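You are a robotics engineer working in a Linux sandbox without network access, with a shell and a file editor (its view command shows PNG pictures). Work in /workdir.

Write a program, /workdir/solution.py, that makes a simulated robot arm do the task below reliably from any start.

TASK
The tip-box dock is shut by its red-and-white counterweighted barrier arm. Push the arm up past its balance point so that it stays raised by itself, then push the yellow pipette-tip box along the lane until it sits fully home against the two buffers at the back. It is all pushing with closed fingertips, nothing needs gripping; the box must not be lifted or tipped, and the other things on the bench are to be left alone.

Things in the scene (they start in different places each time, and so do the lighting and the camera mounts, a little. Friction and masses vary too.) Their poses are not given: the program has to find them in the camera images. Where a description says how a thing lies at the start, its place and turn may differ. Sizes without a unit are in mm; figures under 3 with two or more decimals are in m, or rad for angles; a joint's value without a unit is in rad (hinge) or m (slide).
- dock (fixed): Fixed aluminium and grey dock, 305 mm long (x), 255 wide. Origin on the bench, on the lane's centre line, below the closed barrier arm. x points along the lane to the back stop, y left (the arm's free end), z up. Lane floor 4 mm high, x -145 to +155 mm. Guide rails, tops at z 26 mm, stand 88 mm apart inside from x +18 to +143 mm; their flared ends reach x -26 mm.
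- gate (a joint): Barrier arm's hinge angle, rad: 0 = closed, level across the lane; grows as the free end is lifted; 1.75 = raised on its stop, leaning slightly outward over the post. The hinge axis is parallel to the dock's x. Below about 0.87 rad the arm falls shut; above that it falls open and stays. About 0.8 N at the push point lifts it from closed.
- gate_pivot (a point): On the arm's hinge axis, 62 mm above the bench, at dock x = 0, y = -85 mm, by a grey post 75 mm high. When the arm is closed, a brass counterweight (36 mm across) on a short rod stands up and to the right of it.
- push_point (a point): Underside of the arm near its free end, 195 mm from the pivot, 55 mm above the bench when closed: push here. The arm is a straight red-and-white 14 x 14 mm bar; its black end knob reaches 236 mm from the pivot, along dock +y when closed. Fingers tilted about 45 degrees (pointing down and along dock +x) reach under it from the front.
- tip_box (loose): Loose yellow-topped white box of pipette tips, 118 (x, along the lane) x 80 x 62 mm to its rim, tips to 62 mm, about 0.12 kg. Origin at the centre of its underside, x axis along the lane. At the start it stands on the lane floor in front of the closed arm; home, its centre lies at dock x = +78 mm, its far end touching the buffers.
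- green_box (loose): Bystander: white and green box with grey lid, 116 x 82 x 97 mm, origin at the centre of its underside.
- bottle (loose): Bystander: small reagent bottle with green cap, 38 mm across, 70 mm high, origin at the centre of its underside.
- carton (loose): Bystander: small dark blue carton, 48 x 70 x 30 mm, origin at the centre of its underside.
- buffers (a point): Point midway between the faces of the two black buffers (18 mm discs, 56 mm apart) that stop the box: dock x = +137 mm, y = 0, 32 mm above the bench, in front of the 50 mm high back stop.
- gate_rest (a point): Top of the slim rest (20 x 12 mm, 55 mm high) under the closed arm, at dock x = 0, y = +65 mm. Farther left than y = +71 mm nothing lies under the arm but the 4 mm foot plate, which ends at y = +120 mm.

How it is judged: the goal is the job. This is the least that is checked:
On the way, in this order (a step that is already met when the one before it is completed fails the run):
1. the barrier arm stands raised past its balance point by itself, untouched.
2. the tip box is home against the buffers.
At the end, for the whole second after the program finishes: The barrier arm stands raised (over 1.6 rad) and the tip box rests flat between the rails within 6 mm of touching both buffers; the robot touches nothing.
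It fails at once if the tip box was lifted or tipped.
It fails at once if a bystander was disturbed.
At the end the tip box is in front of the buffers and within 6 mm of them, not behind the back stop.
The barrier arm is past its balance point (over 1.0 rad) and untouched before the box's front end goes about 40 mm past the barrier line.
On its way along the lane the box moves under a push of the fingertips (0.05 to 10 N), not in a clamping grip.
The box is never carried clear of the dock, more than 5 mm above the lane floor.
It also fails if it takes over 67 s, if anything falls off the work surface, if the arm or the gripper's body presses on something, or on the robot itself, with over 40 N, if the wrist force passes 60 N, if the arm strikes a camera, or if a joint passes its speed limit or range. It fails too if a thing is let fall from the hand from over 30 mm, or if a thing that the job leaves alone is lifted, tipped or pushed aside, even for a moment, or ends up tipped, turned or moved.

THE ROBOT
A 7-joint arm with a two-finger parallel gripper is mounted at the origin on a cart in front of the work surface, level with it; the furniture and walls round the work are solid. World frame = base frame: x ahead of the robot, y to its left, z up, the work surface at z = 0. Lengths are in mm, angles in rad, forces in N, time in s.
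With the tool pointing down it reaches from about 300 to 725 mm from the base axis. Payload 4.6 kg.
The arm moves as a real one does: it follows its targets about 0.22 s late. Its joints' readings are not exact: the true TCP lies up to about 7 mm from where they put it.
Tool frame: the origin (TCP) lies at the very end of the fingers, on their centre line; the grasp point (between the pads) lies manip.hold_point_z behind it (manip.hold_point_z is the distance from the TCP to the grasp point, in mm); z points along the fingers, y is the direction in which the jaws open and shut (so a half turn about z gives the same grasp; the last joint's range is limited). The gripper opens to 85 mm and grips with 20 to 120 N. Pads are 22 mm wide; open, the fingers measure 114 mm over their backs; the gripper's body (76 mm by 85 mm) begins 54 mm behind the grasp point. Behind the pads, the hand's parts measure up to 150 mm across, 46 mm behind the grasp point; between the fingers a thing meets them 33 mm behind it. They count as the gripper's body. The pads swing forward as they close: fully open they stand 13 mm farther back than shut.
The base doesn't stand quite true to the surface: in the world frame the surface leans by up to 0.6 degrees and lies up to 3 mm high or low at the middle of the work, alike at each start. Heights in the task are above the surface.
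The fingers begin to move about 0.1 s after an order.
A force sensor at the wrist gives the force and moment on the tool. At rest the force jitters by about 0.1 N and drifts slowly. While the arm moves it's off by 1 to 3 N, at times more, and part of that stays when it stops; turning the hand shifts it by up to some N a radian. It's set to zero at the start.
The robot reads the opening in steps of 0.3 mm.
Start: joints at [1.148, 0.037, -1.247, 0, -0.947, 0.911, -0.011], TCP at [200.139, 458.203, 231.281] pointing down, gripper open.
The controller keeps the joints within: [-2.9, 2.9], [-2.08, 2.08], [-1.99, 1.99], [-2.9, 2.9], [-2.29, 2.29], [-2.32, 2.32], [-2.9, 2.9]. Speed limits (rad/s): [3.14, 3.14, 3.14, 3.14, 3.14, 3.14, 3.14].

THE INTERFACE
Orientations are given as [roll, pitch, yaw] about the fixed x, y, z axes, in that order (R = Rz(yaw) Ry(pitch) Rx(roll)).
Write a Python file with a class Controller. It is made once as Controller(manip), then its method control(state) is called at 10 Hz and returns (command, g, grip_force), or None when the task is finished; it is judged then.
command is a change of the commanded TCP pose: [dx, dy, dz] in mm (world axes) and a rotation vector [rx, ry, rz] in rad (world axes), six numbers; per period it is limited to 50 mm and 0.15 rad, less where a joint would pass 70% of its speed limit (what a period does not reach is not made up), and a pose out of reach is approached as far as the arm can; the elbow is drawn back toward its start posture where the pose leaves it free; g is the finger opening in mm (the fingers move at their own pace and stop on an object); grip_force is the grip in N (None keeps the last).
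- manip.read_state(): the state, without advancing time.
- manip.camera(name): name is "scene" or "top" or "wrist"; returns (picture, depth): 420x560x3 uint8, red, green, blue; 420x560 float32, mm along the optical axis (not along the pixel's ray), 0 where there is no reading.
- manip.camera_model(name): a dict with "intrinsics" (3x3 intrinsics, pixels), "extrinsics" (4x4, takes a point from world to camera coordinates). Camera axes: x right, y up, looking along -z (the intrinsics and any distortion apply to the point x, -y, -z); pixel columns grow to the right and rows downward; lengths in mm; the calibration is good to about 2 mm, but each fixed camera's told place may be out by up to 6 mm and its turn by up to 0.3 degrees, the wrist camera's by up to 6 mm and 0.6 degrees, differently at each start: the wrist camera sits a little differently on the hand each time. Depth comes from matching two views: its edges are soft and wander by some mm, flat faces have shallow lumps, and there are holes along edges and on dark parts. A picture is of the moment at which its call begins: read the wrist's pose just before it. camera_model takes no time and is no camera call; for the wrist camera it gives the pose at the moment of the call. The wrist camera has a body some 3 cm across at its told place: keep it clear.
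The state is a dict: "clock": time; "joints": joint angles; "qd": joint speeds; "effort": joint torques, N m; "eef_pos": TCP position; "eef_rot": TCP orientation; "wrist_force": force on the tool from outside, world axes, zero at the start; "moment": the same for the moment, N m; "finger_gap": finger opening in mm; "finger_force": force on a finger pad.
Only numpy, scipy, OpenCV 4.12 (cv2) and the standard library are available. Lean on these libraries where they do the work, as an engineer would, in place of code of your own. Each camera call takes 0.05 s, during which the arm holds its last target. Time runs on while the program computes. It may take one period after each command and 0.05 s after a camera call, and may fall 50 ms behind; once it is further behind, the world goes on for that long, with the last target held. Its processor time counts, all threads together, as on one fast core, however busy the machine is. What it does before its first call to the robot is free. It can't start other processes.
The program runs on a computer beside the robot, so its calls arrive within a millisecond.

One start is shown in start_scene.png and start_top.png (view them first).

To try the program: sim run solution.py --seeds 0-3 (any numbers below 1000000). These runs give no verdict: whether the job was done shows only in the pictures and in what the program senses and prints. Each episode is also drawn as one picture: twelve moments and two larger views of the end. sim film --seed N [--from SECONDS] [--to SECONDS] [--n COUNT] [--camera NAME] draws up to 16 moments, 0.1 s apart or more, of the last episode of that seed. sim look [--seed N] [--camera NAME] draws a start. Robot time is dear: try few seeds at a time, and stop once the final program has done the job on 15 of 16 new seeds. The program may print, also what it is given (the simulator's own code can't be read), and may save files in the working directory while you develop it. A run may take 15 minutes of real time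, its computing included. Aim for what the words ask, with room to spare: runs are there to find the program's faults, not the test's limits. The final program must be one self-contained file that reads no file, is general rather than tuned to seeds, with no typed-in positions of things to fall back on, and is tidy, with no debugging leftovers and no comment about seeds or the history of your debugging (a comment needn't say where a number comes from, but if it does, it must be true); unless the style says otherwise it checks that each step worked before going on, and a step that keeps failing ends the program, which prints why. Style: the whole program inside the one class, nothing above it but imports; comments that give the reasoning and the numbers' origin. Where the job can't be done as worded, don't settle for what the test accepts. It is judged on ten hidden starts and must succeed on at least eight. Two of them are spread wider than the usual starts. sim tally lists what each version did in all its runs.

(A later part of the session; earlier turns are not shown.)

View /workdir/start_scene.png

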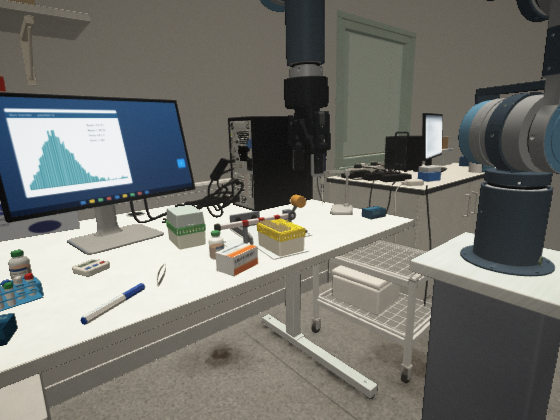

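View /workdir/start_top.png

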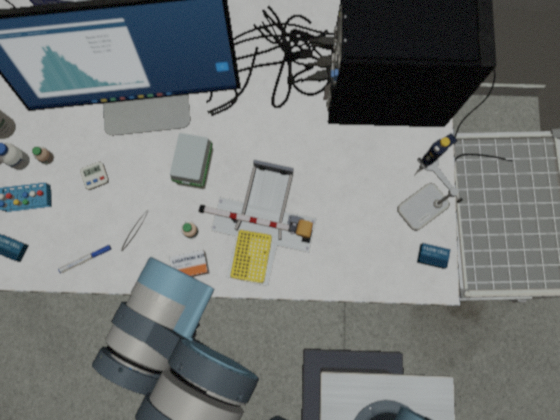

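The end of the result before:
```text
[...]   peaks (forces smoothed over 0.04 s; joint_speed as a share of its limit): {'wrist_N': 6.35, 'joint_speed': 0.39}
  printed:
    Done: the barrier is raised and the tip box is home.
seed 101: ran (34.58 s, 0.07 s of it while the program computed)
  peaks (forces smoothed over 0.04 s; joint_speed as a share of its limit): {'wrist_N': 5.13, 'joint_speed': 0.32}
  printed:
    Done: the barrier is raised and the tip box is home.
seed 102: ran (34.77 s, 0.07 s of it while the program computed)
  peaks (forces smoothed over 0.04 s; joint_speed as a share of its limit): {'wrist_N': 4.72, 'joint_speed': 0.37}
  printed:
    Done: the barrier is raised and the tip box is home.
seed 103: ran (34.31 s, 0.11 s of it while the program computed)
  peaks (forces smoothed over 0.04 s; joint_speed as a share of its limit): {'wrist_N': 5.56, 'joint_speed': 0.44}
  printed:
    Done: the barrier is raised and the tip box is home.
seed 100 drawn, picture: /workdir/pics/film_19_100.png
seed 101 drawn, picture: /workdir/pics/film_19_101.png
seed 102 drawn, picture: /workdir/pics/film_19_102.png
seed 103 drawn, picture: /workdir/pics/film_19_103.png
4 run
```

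```bash
cd /workdir; for s in 100 101 102 103; do f=$(sim film --seed $s --camera top --n 2 | grep -o '/workdir.*png'); cp $f data/top_$s.png; done; sim film --seed 100 --from 17 --to 33 --n 12 --camera wrist; python3 -c "
import cv2,numpy as np
ims=[cv2.imread(f'data/top_{s}.png') for s in range(100,104)];print(ims[0].shape)
cv2.imwrite('m.png',np.vstack(ims))"
```

View /workdir/m.png

```text
picture: /workdir/pics/part_5_100.png
(450, 1200, 3)
```

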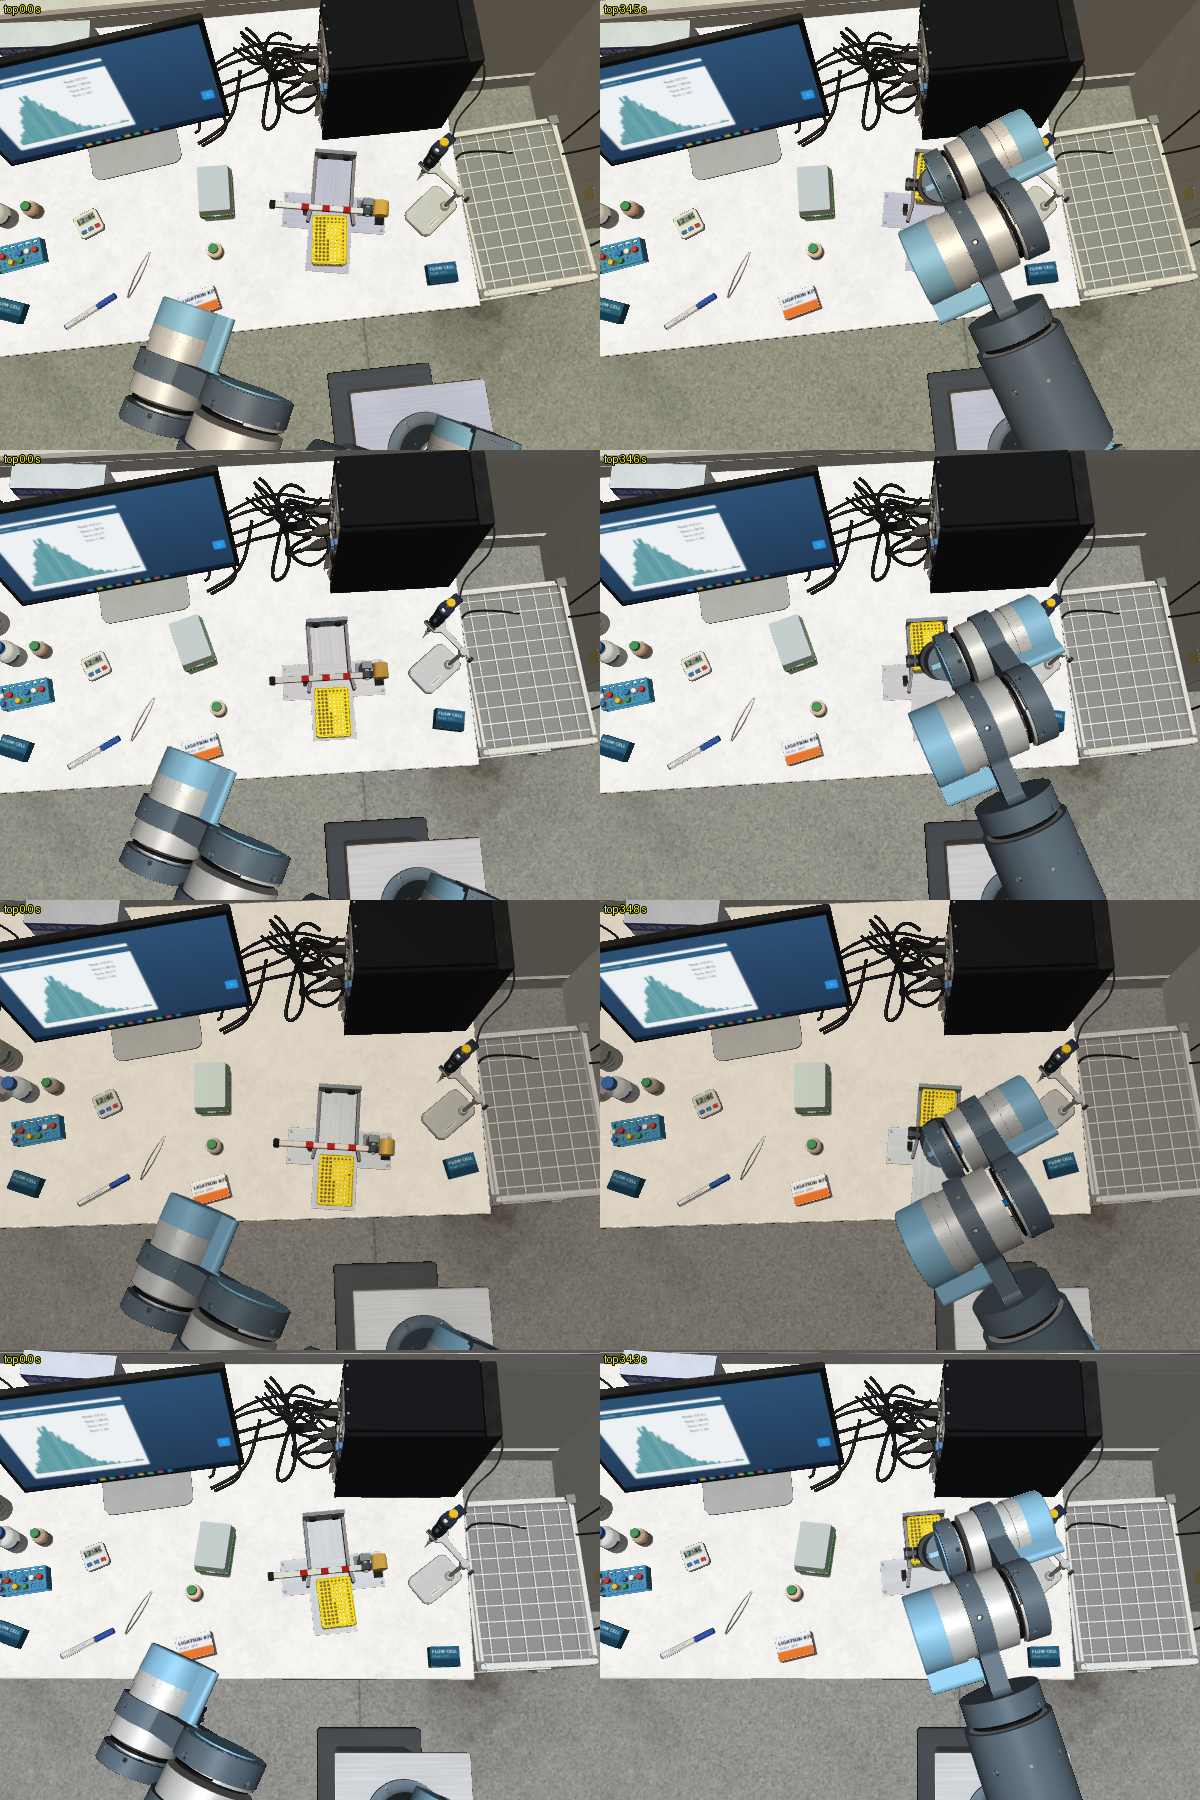

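View /workdir/pics/part_5_100.png

```bash
cd /workdir; sed -n 1,290p solution.py; awk 'length>100' solution.py
```

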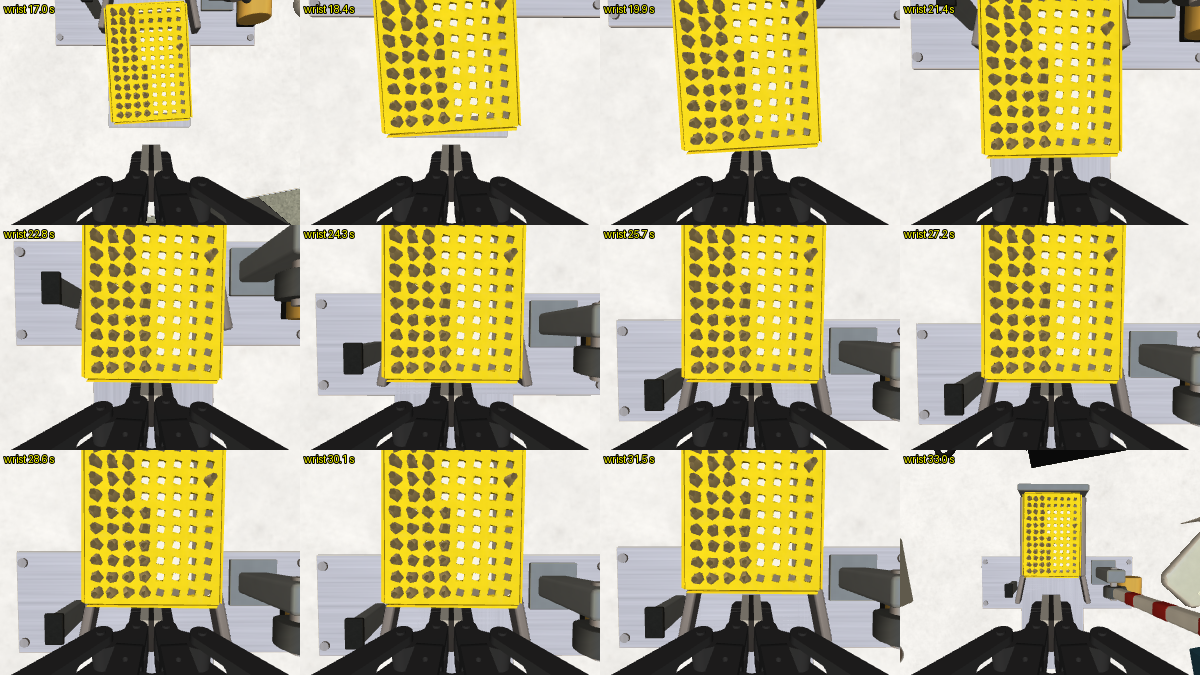

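```text
import itertools

import cv2
import numpy as np
from scipy.spatial.transform import Rotation, Slerp


class Controller:
    """Raises the dock's barrier arm, then pushes the tip box home, with closed fingertips.

    The top camera only tells where to look. Whatever the fingers act on is measured with the
    wrist camera, corrected by its own view of the fingertips, so that the errors of the mount
    and of the joint readings mostly cancel. The job is one generator that yields a command per
    period. Units are mm, rad, N and s; positions are in the dock frame unless called "world".
    """

    class Failure(Exception):
        """A step could not be done; the message says why."""

    PERIOD = 0.1
    TRIES = 3
    LAST_TRY_AT = 47.0      # a further try may take 20 s of the 67 s allowed

    # Sizes from the task description.
    PIVOT = np.array([-85.0, 62.0])     # (y, z) of the hinge axis
    BAR_TOP = 69.0                      # axis height plus half the 14 mm bar
    REST_CORNERS = np.array([[-10.0, 71.0, 55.0], [10.0, 71.0, 55.0]])
    BAR_FRONT = -7.0
    RAISED = 1.6
    BOX_SIZE = np.array([118.0, 80.0])
    BOX_TOP = 66.0                      # 62 mm box on the 4 mm lane floor
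    BOX_HOME = 78.0
    PAD_HALF_WIDTH = 11.0

    # Centres of the closed bar's three red stripes, measured in wrist-camera pictures.
    STRIPES_Y = np.array([-35.0, 15.0, 65.0])

    # The closed hand as boxes: (from, to) behind the TCP, half size in tool x, in tool y. Up to
    # 65 mm they were measured with the wrist camera; the next three continue the linkage's
    # slope beyond its view; the last is the gripper's body as described.
    HAND = np.array([(0, 34, 11, 14), (34, 50, 14, 37), (50, 55, 14, 41), (55, 60, 14, 45),
                     (60, 65, 14, 49), (65, 71, 14, 54), (71, 77, 14, 59), (77, 105, 14, 65),
                     (73, 200, 38, 43)])

    # From a fit of the TCP pose to the joint readings: the shoulder's place, and the last pitch
    # joint's distance behind the TCP. With that joint under about 330 mm from the shoulder, a
    # hand tilted for the lift runs the elbow and wrist into their limits; 380 leaves room.
    SHOULDER = np.array([0.0, 0.0, 295.0])
    WRIST_BEHIND_TCP = 368.0
    ROOMY_REACH = 380.0

    # Lift. At ENTRY_X the fingertips come down some 15 mm in front of the bar. At LIFT_Z they
    # pass about as far over the foot plate as under the bar, some 11 mm.
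    ENTRY_X, LIFT_Z, HOVER_Z = -30.0, 24.0, 105.0
    CONTACT_ABOVE_TCP = 20.0    # where the fingers' sloping top crosses the bar's front face
    LIFT_ANGLE = 1.1            # of that point; the bar rides ahead of it, and balances at 0.87

    # Push. A slight tilt makes the fingertips lead the knuckles and points the camera almost
    # straight down. Contact is level with the buffers, so seating the box cannot tip it.
    PUSH_TILT = np.radians(15.0)
    PUSH_Z = 30.0
    SEAT_FORCE = 2.5            # over sliding friction; several times the sensor's jitter
    # From the box's centre to the middle of the back stop's top. Boxes pressed against the
    # buffers read 68 to 69 mm, so this allows half of the 6 mm that the task does.
    HOME_READING = 71.5

    def __init__(self, manip):
        self.manip = manip
        self.state = manip.read_state()
        self.target = self.tcp_pose(self.state)     # commanded pose, world
        self.mount_error = np.zeros(3)              # of the wrist camera, tool frame
        self.origin, self.axes = None, None         # the dock frame in the world
        # Where along the lane to look for the box: at first half a box, half a bar and a small
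        # gap in front of the barrier line.
        self.box_x = -80.0
        self.job = self.run()

    def control(self, state):
        self.state = state
        try:
            return next(self.job), 0.0, 40.0        # the fingers stay shut throughout
        except StopIteration:
            print("Done: the barrier is raised and the tip box is home.")
        except self.Failure as reason:
            print(f"Stopped: {reason}.")
        return None

    # ------------------------------------------------------------------ the job

    def run(self):
        self.locate_roughly()
        yield from self.attempt("raising the barrier", self.raise_barrier)
        yield from self.attempt("pushing the box home", self.push_box)

    def attempt(self, name, step):
        """Repeat a step that returns its complaint, or None once it has seen that it worked."""
        for _ in range(self.TRIES):
            complaint = yield from step()
            if complaint is None:
                return
            print(f"{name}: {complaint}")
            if self.state["clock"] > self.LAST_TRY_AT:
                break
        raise self.Failure(f"{name} keeps failing: {complaint}")

    def raise_barrier(self):
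        # From here the wrist camera sees the whole bar and the bench beside its free end.
        yield from self.travel([-75, 50, 230], self.hand(self.PUSH_TILT))
        if self.state["finger_gap"] > 2:
            return "the fingers are not shut"
        if not self.calibrate_mount():
            return "the fingertips are not where the wrist camera should see them"
        hsv, points = self.wrist_view()
        if not self.locate_dock(hsv, points):
            # An earlier try may have raised the bar without seeing it.
            return None if self.barrier_is_raised(hsv, points) else "the bar is not in view"
        under, hand, clearance = self.plan_lift(self.to_dock(points))
        if clearance < 1:
            return "there is no room for the hand beside the box"

        # The arm's error changes with its posture, so measure again in the working posture.
        hover = [self.ENTRY_X, under[1], self.HOVER_Z]
        yield from self.travel(hover, hand)
        if not self.refine_dock():
            return "the stripes are not where the first look put them"

        entry = [self.ENTRY_X, *under[1:]]
        for point, speed in ((entry, 35), (under, 20)):
            if not (yield from self.move([point], hand, speed, force_limit=6)):
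                yield from self.travel(hover, hand, via=[self.here() + [-10, 0, 5]])
                return "the fingers met something on the way under the bar"

        arc = self.lift_arc(under)
        free = yield from self.move(arc, hand, 70, force_limit=10)
        if free and (yield from self.barrier_comes_to_rest_raised()):
            yield from self.travel(arc[-1] + [-50, 0, 0], hand)
            return None
        # Go back the way we came, so that a bar still lying on the fingers is set down gently.
        way_down = [p for p in arc[::-1] if p[2] < self.here()[2]]
        yield from self.travel(hover, hand, via=way_down + [entry], speed=70)
        return "the bar did not stay up" if free else "the bar resisted"

    def barrier_comes_to_rest_raised(self):
        """The fingers stop 0.4 rad short of RAISED, so a bar seen there is standing by itself."""
        sightings = 0
        for _ in range(10):
            yield from self.wait(0.2)
            sightings = sightings + 1 if self.barrier_is_raised(*self.wrist_view()) else 0
            if sightings == 2:
                return True
        return False

    def push_box(self):
        hand = self.hand(self.PUSH_TILT)
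        sighting = yield from self.look_at_box(hand)
        if sighting is None:
            return "the tip box is not in view"
        centre, yaw, _ = sighting
        half = self.BOX_SIZE[0] / 2
        lead = self.PAD_HALF_WIDTH * np.cos(self.PUSH_TILT)     # fingertip edge ahead of the TCP
        rear = centre - half * np.array([np.cos(yaw), np.sin(yaw)])
        touch = np.array([rear[0] - lead, rear[1], self.PUSH_Z])
        seat = np.array([self.BOX_HOME - half - lead, 0, self.PUSH_Z])
        start = touch - [14, 0, 0]
        yield from self.travel([*start[:2], self.HOVER_Z], hand, settle=False)
        complaint = yield from self.stroke(start, touch, seat, hand)
        self.box_x = max(centre[0], self.here()[0] + lead + half)

        # Back away from the box before rising, so that the fingers cannot drag its end up.
        back = self.here() - [12, 0, 0]
        yield from self.travel(back, hand, speed=30, settle=False)
        yield from self.travel([*back[:2], self.HOVER_Z], hand, settle=False)
        return complaint or (yield from self.check_home(hand))

    def check_home(self, hand):
        """Compare the box with the back stop in one picture, where the camera's errors cancel."""
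        sighting = yield from self.look_at_box(hand)
        if sighting is None:
            return "the tip box is not in view after the push"
        centre, _, (hsv, points) = sighting
        if not self.barrier_is_raised(hsv, points):
            raise self.Failure("the barrier is no longer seen raised")
        x, y, z = self.to_dock(points).reshape(-1, 3).T
        stop = x[(x > 143) & (x < 165) & (np.abs(y) < 45) & (z > 46) & (z < 53)]    # 50 mm high
        if len(stop) < 100:
            return "the back stop is not in view"
        # Between the rails the box has 4 mm of play to each side; 3 more are for the camera.
        if np.median(stop) - centre[0] > self.HOME_READING or abs(centre[1]) > 7:
            return "the box met resistance but is not seen at home"
        return None

    def stroke(self, start, touch, seat, hand):
        """Come down behind the box, push it along the lane and feel for the buffers."""
        if not (yield from self.move([start], hand, 60, force_limit=6)):
            return "the fingers met something on the way down behind the box"
        # Start at the middle of the box's end and steer to the centre line, where the flared
        # rails gather its front. Stop 5 mm short, as the measurement may be a little out.
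        short = seat - [5, 0, 0]
        if touch[0] < short[0]:
            path = [touch, [(touch[0] + short[0]) / 2, 0, self.PUSH_Z], short]
            if not (yield from self.move(path, hand, 22, force_limit=6)):
                return "the box jammed in the lane"
        # The arm is stiff and runs 0.22 s late; only a creep keeps the force well under 10 N.
        if (yield from self.move([seat + [12, 0, 0]], hand, 2, self.SEAT_FORCE, smooth=False)):
            return "the buffers were not felt"
        return None

    def look_at_box(self, hand):
        """From straight above: the box's (x, y), its yaw and the view; None if it is not found."""
        # The camera, 35 mm ahead of the TCP, is over the box's rear half: it sees no side wall,
        # and the fingers hide none of the top.
        yield from self.travel([self.box_x - 68, 0, 200], hand)
        hsv, points = self.wrist_view()
        box = self.find_box(hsv, self.wrist_model(), self.origin[2] + self.BOX_TOP, 8)
        if box is None:
            return None
        return self.to_dock(box[0])[:2], box[1] - self.axes.as_euler("xyz")[2], (hsv, points)

    # ------------------------------------------------------------------ planning

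    def hand(self, tilt, lean=0.0):
        """Hand orientation in the dock frame: fingers tilted from straight down toward +x, camera
        on the far side. A lean swings the wrist to the left about the hinge's direction, which
        leaves every part of the hand as far from the bar's plane as it was."""
        return Rotation.from_euler("xyx", [np.pi, -tilt, -lean])

    def plan_lift(self, points):
        """Choose the spot under the bar and the hand's posture that leave room round the hand
        and keep the wrist far enough out from the shoulder. Returns (spot, hand, clearance)."""
        points = points[np.isfinite(points[..., 0])]
        x, y, z = points.T
        bar = (np.abs(x) < 16) & (y < 160)
        points = points[(z > 12) & (z < 160) & (x > -200) & (x < 60) & (y > 10) & (y < 260) & ~bar]
        # Depth blurs across edges and strews stray points there: keep one point for each
        # well-filled 4 mm cell.
        _, first, counts = np.unique(points // 4, axis=0, return_index=True, return_counts=True)
        points = points[first[counts >= 5]]
        # The hand goes down between the box and rest on its right and bystanders on its left.
        groups = self.REST_CORNERS, points[points[:, 1] < 85], points[points[:, 1] >= 85]
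        weights = np.array([0.3, 0.5, 1.0])     # touching a bystander is the worst

        options = []
        for tilt, lean, y in itertools.product((45, 40, 35), range(-10, 31, 5), range(95, 121, 5)):
            hand = self.hand(*np.radians([tilt, lean]))
            # Reach in until the bar's front face is midway between fingertip and knuckle.
            behind, _, half_x, _ = self.HAND[:2].T
            edges = hand.apply(np.c_[half_x, [0, 0], -behind])
            spot = np.array([self.BAR_FRONT - edges[:, 0].mean(), y, self.LIFT_Z])
            stops = np.linspace([self.ENTRY_X, y, self.LIFT_Z], spot, 3)
            gaps = np.array([self.distance_to_hand(group, stops, hand) for group in groups])
            wrist = self.to_world(stops[0] - hand.apply([0, 0, self.WRIST_BEHIND_TCP]))
            reach = np.linalg.norm(wrist - self.SHOULDER)
            # A gap under 15 mm costs ever more steeply as it closes. Next comes lack of reach,
            # and last straying from the described posture.
            cost = (60 * weights @ (15 / np.clip(gaps, 0.1, 15) - 1)
                    + 0.02 * max(self.ROOMY_REACH - reach, 0) ** 2
                    + 0.3 * abs(lean) + 2 * (45 - tilt) + 0.3 * abs(y - 110))
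            options.append((cost, spot, hand, gaps.min()))
        return min(options, key=lambda option: option[0])[1:]

    def distance_to_hand(self, points, stops, hand):
        """Least distance from the points to the closed hand with its TCP at any of the stops."""
        local = (points - stops[:, None]).reshape(-1, 1, 3) @ hand.as_matrix()
        near, far, half_x, half_y = self.HAND.T
        centres = np.outer(-(near + far) / 2, [0, 0, 1])
        outside = np.abs(local - centres) - np.c_[half_x, half_y, (far - near) / 2]
        return np.linalg.norm(np.maximum(outside, 0), axis=-1).min(initial=np.inf)

    def lift_arc(self, start):
        """TCP path that carries the contact point round the hinge, so that it hardly slides."""
        centre = self.PIVOT - [0, self.CONTACT_ABOVE_TCP]
        dy, dz = start[1:] - centre
        angles = np.linspace(np.arctan2(dz, dy), self.LIFT_ANGLE, 25)
        yz = centre + np.hypot(dy, dz) * np.c_[np.cos(angles), np.sin(angles)]
        return np.c_[np.full(len(yz), start[0]), yz]

    # ------------------------------------------------------------------ seeing

    def locate_roughly(self):
        """Guess the dock frame from the box, which stands on the lane just short of the bar."""
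        for _ in range(self.TRIES):
            model = self.manip.camera_model("top")
            picture, depth = self.manip.camera("top")
            hsv = self.balanced_hsv(picture, self.cloud(depth, model))
            box = self.find_box(hsv, model, self.BOX_TOP, 25)
            if box is not None:
                centre, yaw = box
                self.axes = Rotation.from_euler("z", yaw)
                self.origin = centre - self.axes.apply([self.box_x, 0, self.BOX_TOP])
                return
```

```bash
cd /workdir; for r in 104-107 108-111 112-115; do sim run solution.py --seeds $r; done | grep -v -e printed: -e drawn
for s in $(seq 100 115); do f=$(sim film --seed $s --camera top --n 2 | grep -o '/workdir.*png'); cp $f data/top_$s.png; done
python3 -c "
import cv2,numpy as np,glob
T=[]
for s in range(100,116):
    m=cv2.imread(f'data/top_{s}.png');a,b=m[:,:600],m[:,600:]
    d=cv2.absdiff(a,b).max(2)>20;o=a.copy();o[d]=(o[d]*.5+[127,0,127]).astype('uint8')
    w=cv2.imread(sorted(glob.glob(f'pics/film_*_{s}.png'))[-1])[675:,:600]
    t=np.hstack([o[120:340,150:490],cv2.resize(w,(293,220))]);cv2.putText(t,str(s),(5,20),0,.7,(0,0,255),2);T.append(t)
T+=[T[0]*0]*2
cv2.imwrite('m.png',np.vstack([np.hstack(T[i:i+3]) for i in range(0,18,3)]))"; sim tally
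```

View /workdir/m.png

```text
seed 104: ran (35.44 s, 0.24 s of it while the program computed)
  peaks (forces smoothed over 0.04 s; joint_speed as a share of its limit): {'wrist_N': 6.71, 'joint_speed': 0.25}
    Done: the barrier is raised and the tip box is home.
seed 105: ran (34.25 s, 0.05 s of it while the program computed)
  peaks (forces smoothed over 0.04 s; joint_speed as a share of its limit): {'wrist_N': 5.76, 'joint_speed': 0.39}
    Done: the barrier is raised and the tip box is home.
seed 106: ran (33.94 s, 0.14 s of it while the program computed)
  peaks (forces smoothed over 0.04 s; joint_speed as a share of its limit): {'wrist_N': 4.37, 'joint_speed': 0.34}
    Done: the barrier is raised and the tip box is home.
seed 107: ran (33.9 s)
  peaks (forces smoothed over 0.04 s; joint_speed as a share of its limit): {'wrist_N': 8.0, 'joint_speed': 0.39}
    Done: the barrier is raised and the tip box is home.
4 run
seed 108: ran (34.48 s, 0.18 s of it while the program computed)
  peaks (forces smoothed over 0.04 s; joint_speed as a share of its limit): {'wrist_N': 7.1, 'joint_speed': 0.34}
    Done: the barrier is raised and the tip box is home.
seed 109: ran (34.56 s, 0.06 s of it while the program computed)
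  peaks (forces smoothed over 0.04 s; joint_speed as a share of its limit): {'wrist_N': 4.95, 'joint_speed': 0.38}
    Done: the barrier is raised and the tip box is home.
seed 110: ran (34.68 s, 0.17 s of it while the program computed)
  peaks (forces smoothed over 0.04 s; joint_speed as a share of its limit): {'wrist_N': 6.09, 'joint_speed': 0.34}
    Done: the barrier is raised and the tip box is home.
seed 111: ran (33.74 s, 0.14 s of it while the program computed)
  peaks (forces smoothed over 0.04 s; joint_speed as a share of its limit): {'wrist_N': 5.09, 'joint_speed': 0.41}
    Done: the barrier is raised and the tip box is home.
4 run
seed 112: ran (35.06 s, 0.16 s of it while the program computed)
  peaks (forces smoothed over 0.04 s; joint_speed as a share of its limit): {'wrist_N': 4.14, 'joint_speed': 0.3}
    Done: the barrier is raised and the tip box is home.
seed 113: ran (35.47 s, 0.17 s of it while the program computed)
  peaks (forces smoothed over 0.04 s; joint_speed as a share of its limit): {'wrist_N': 5.5, 'joint_speed': 0.29}
    Done: the barrier is raised and the tip box is home.
seed 114: ran (34.39 s, 0.09 s of it while the program computed)
  peaks (forces smoothed over 0.04 s; joint_speed as a share of its limit): {'wrist_N': 6.83, 'joint_speed': 0.34}
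    Done: the barrier is raised and the tip box is home.
seed 115: ran (34.43 s, 0.13 s of it while the program computed)
  peaks (forces smoothed over 0.04 s; joint_speed as a share of its limit): {'wrist_N': 4.63, 'joint_speed': 0.34}
    Done: the barrier is raised and the tip box is home.
4 run
version 1, cap.py: 1 runs, on seeds 0; peak wrist force 0 N, highest fall 0 mm, largest shift of a thing to be left alone 0 mm
version 2, cap.py: 3 runs, on seeds 0-2; peak wrist force 0 N, highest fall 0 mm, largest shift of a thing to be left alone 0 mm
version 3, dbg.py: 2 runs, on seeds 0-1; peak wrist force 6 N, highest fall 0 mm, largest shift of a thing to be left alone 0 mm
version 4, dbg.py: 4 runs, on seeds 11,18,20,28; peak wrist force 6 N, highest fall 0 mm, largest shift of a thing to be left alone 0 mm
version 5, cap2.py: 1 runs, on seeds 20; peak wrist force 0 N, highest fall 0 mm, largest shift of a thing to be left alone 0 mm
version 6, dbg.py: 3 runs, on seeds 20,25,28; peak wrist force 6 N, highest fall 0 mm, largest shift of a thing to be left alone 0 mm
version 7, fault.py: 1 runs, on seeds 8; peak wrist force 6 N, highest fall 0 mm, largest shift of a thing to be left alone 0 mm
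version 8, solution.py as it stands: 16 runs, on seeds 100-115; peak wrist force 8 N, highest fall 0 mm, largest shift of a thing to be left alone 0 mm
```

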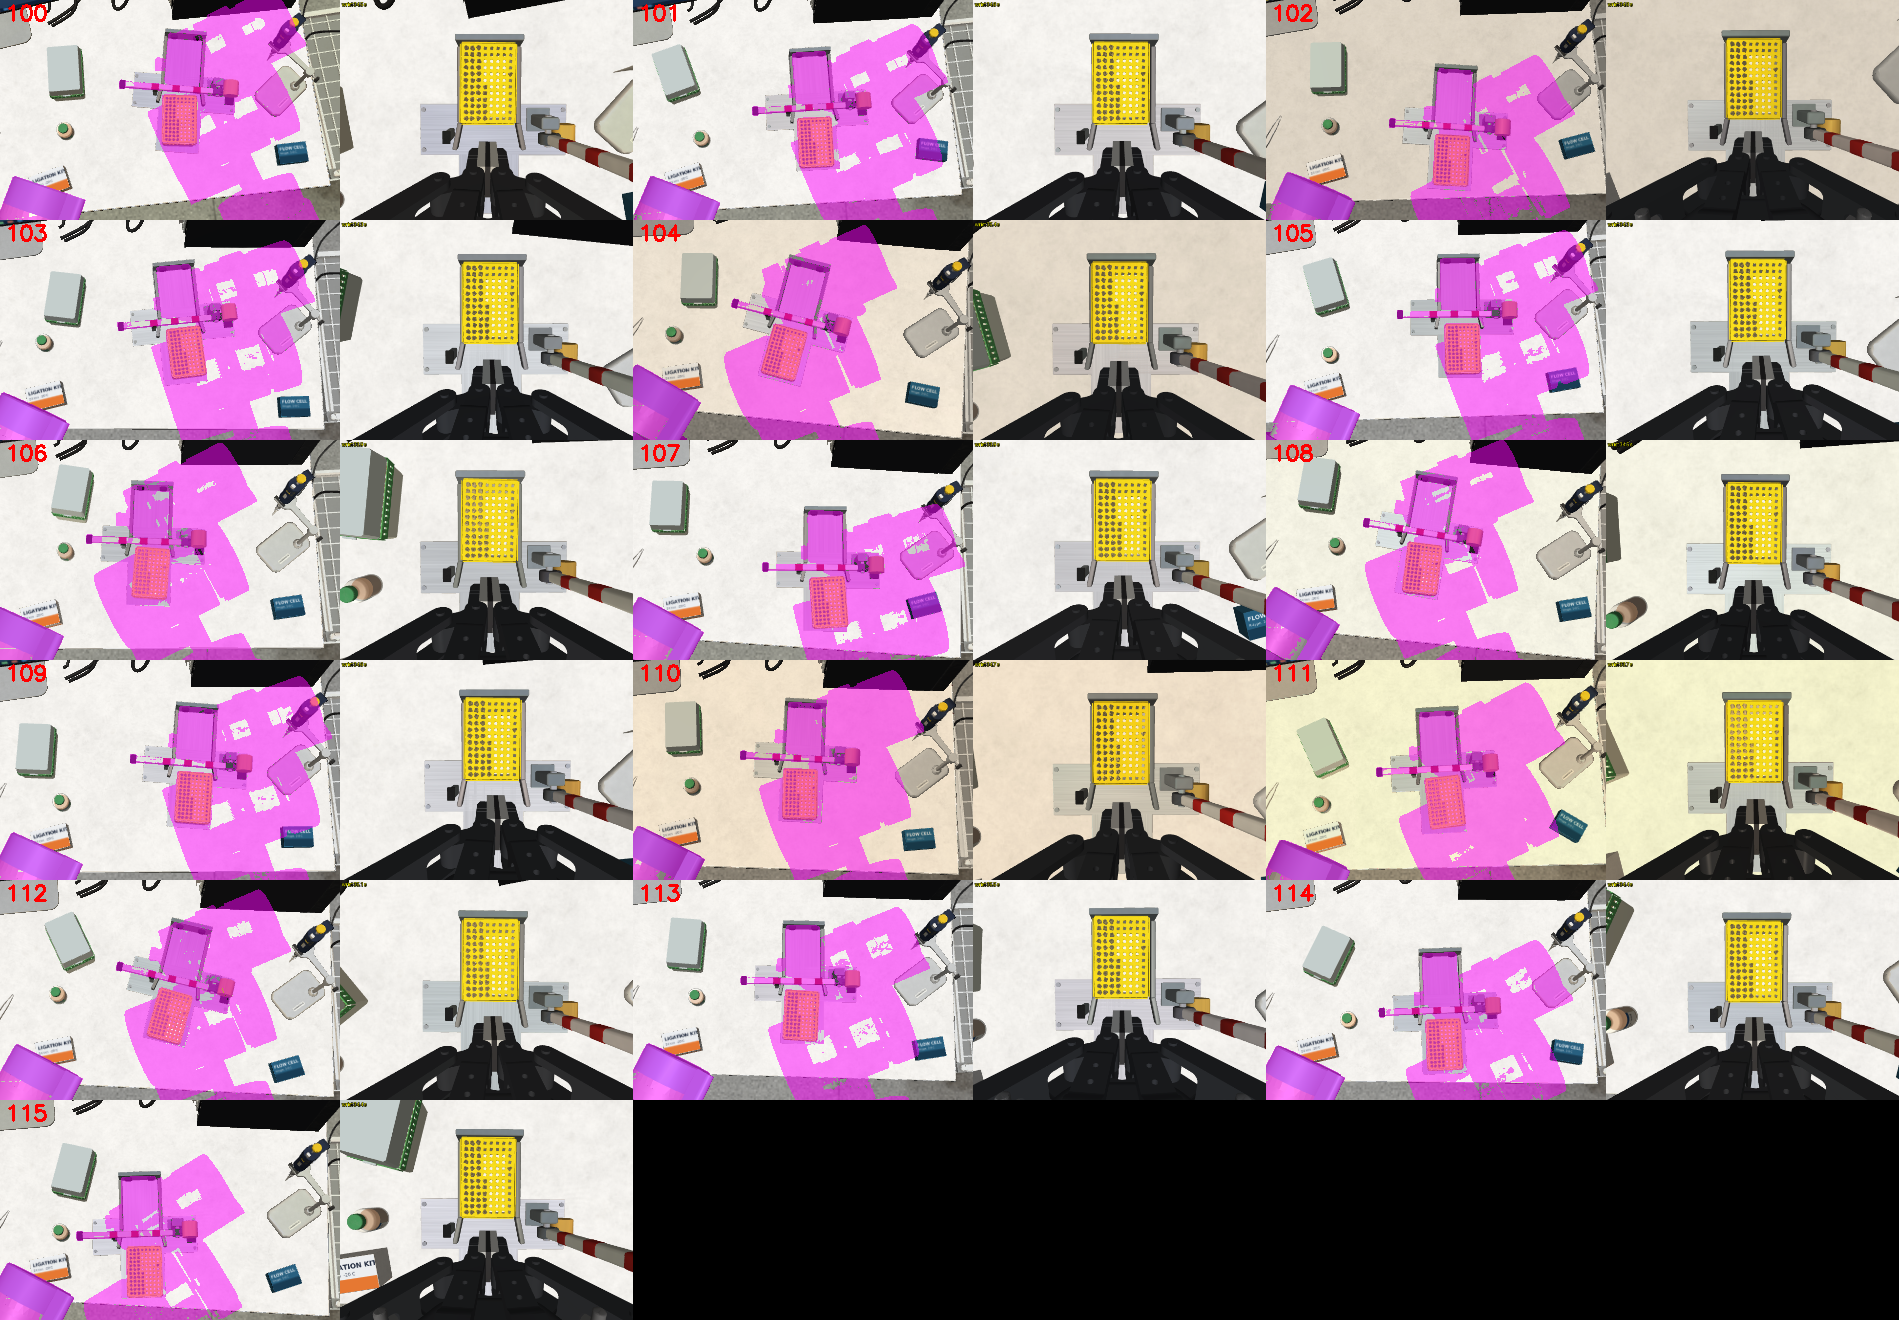

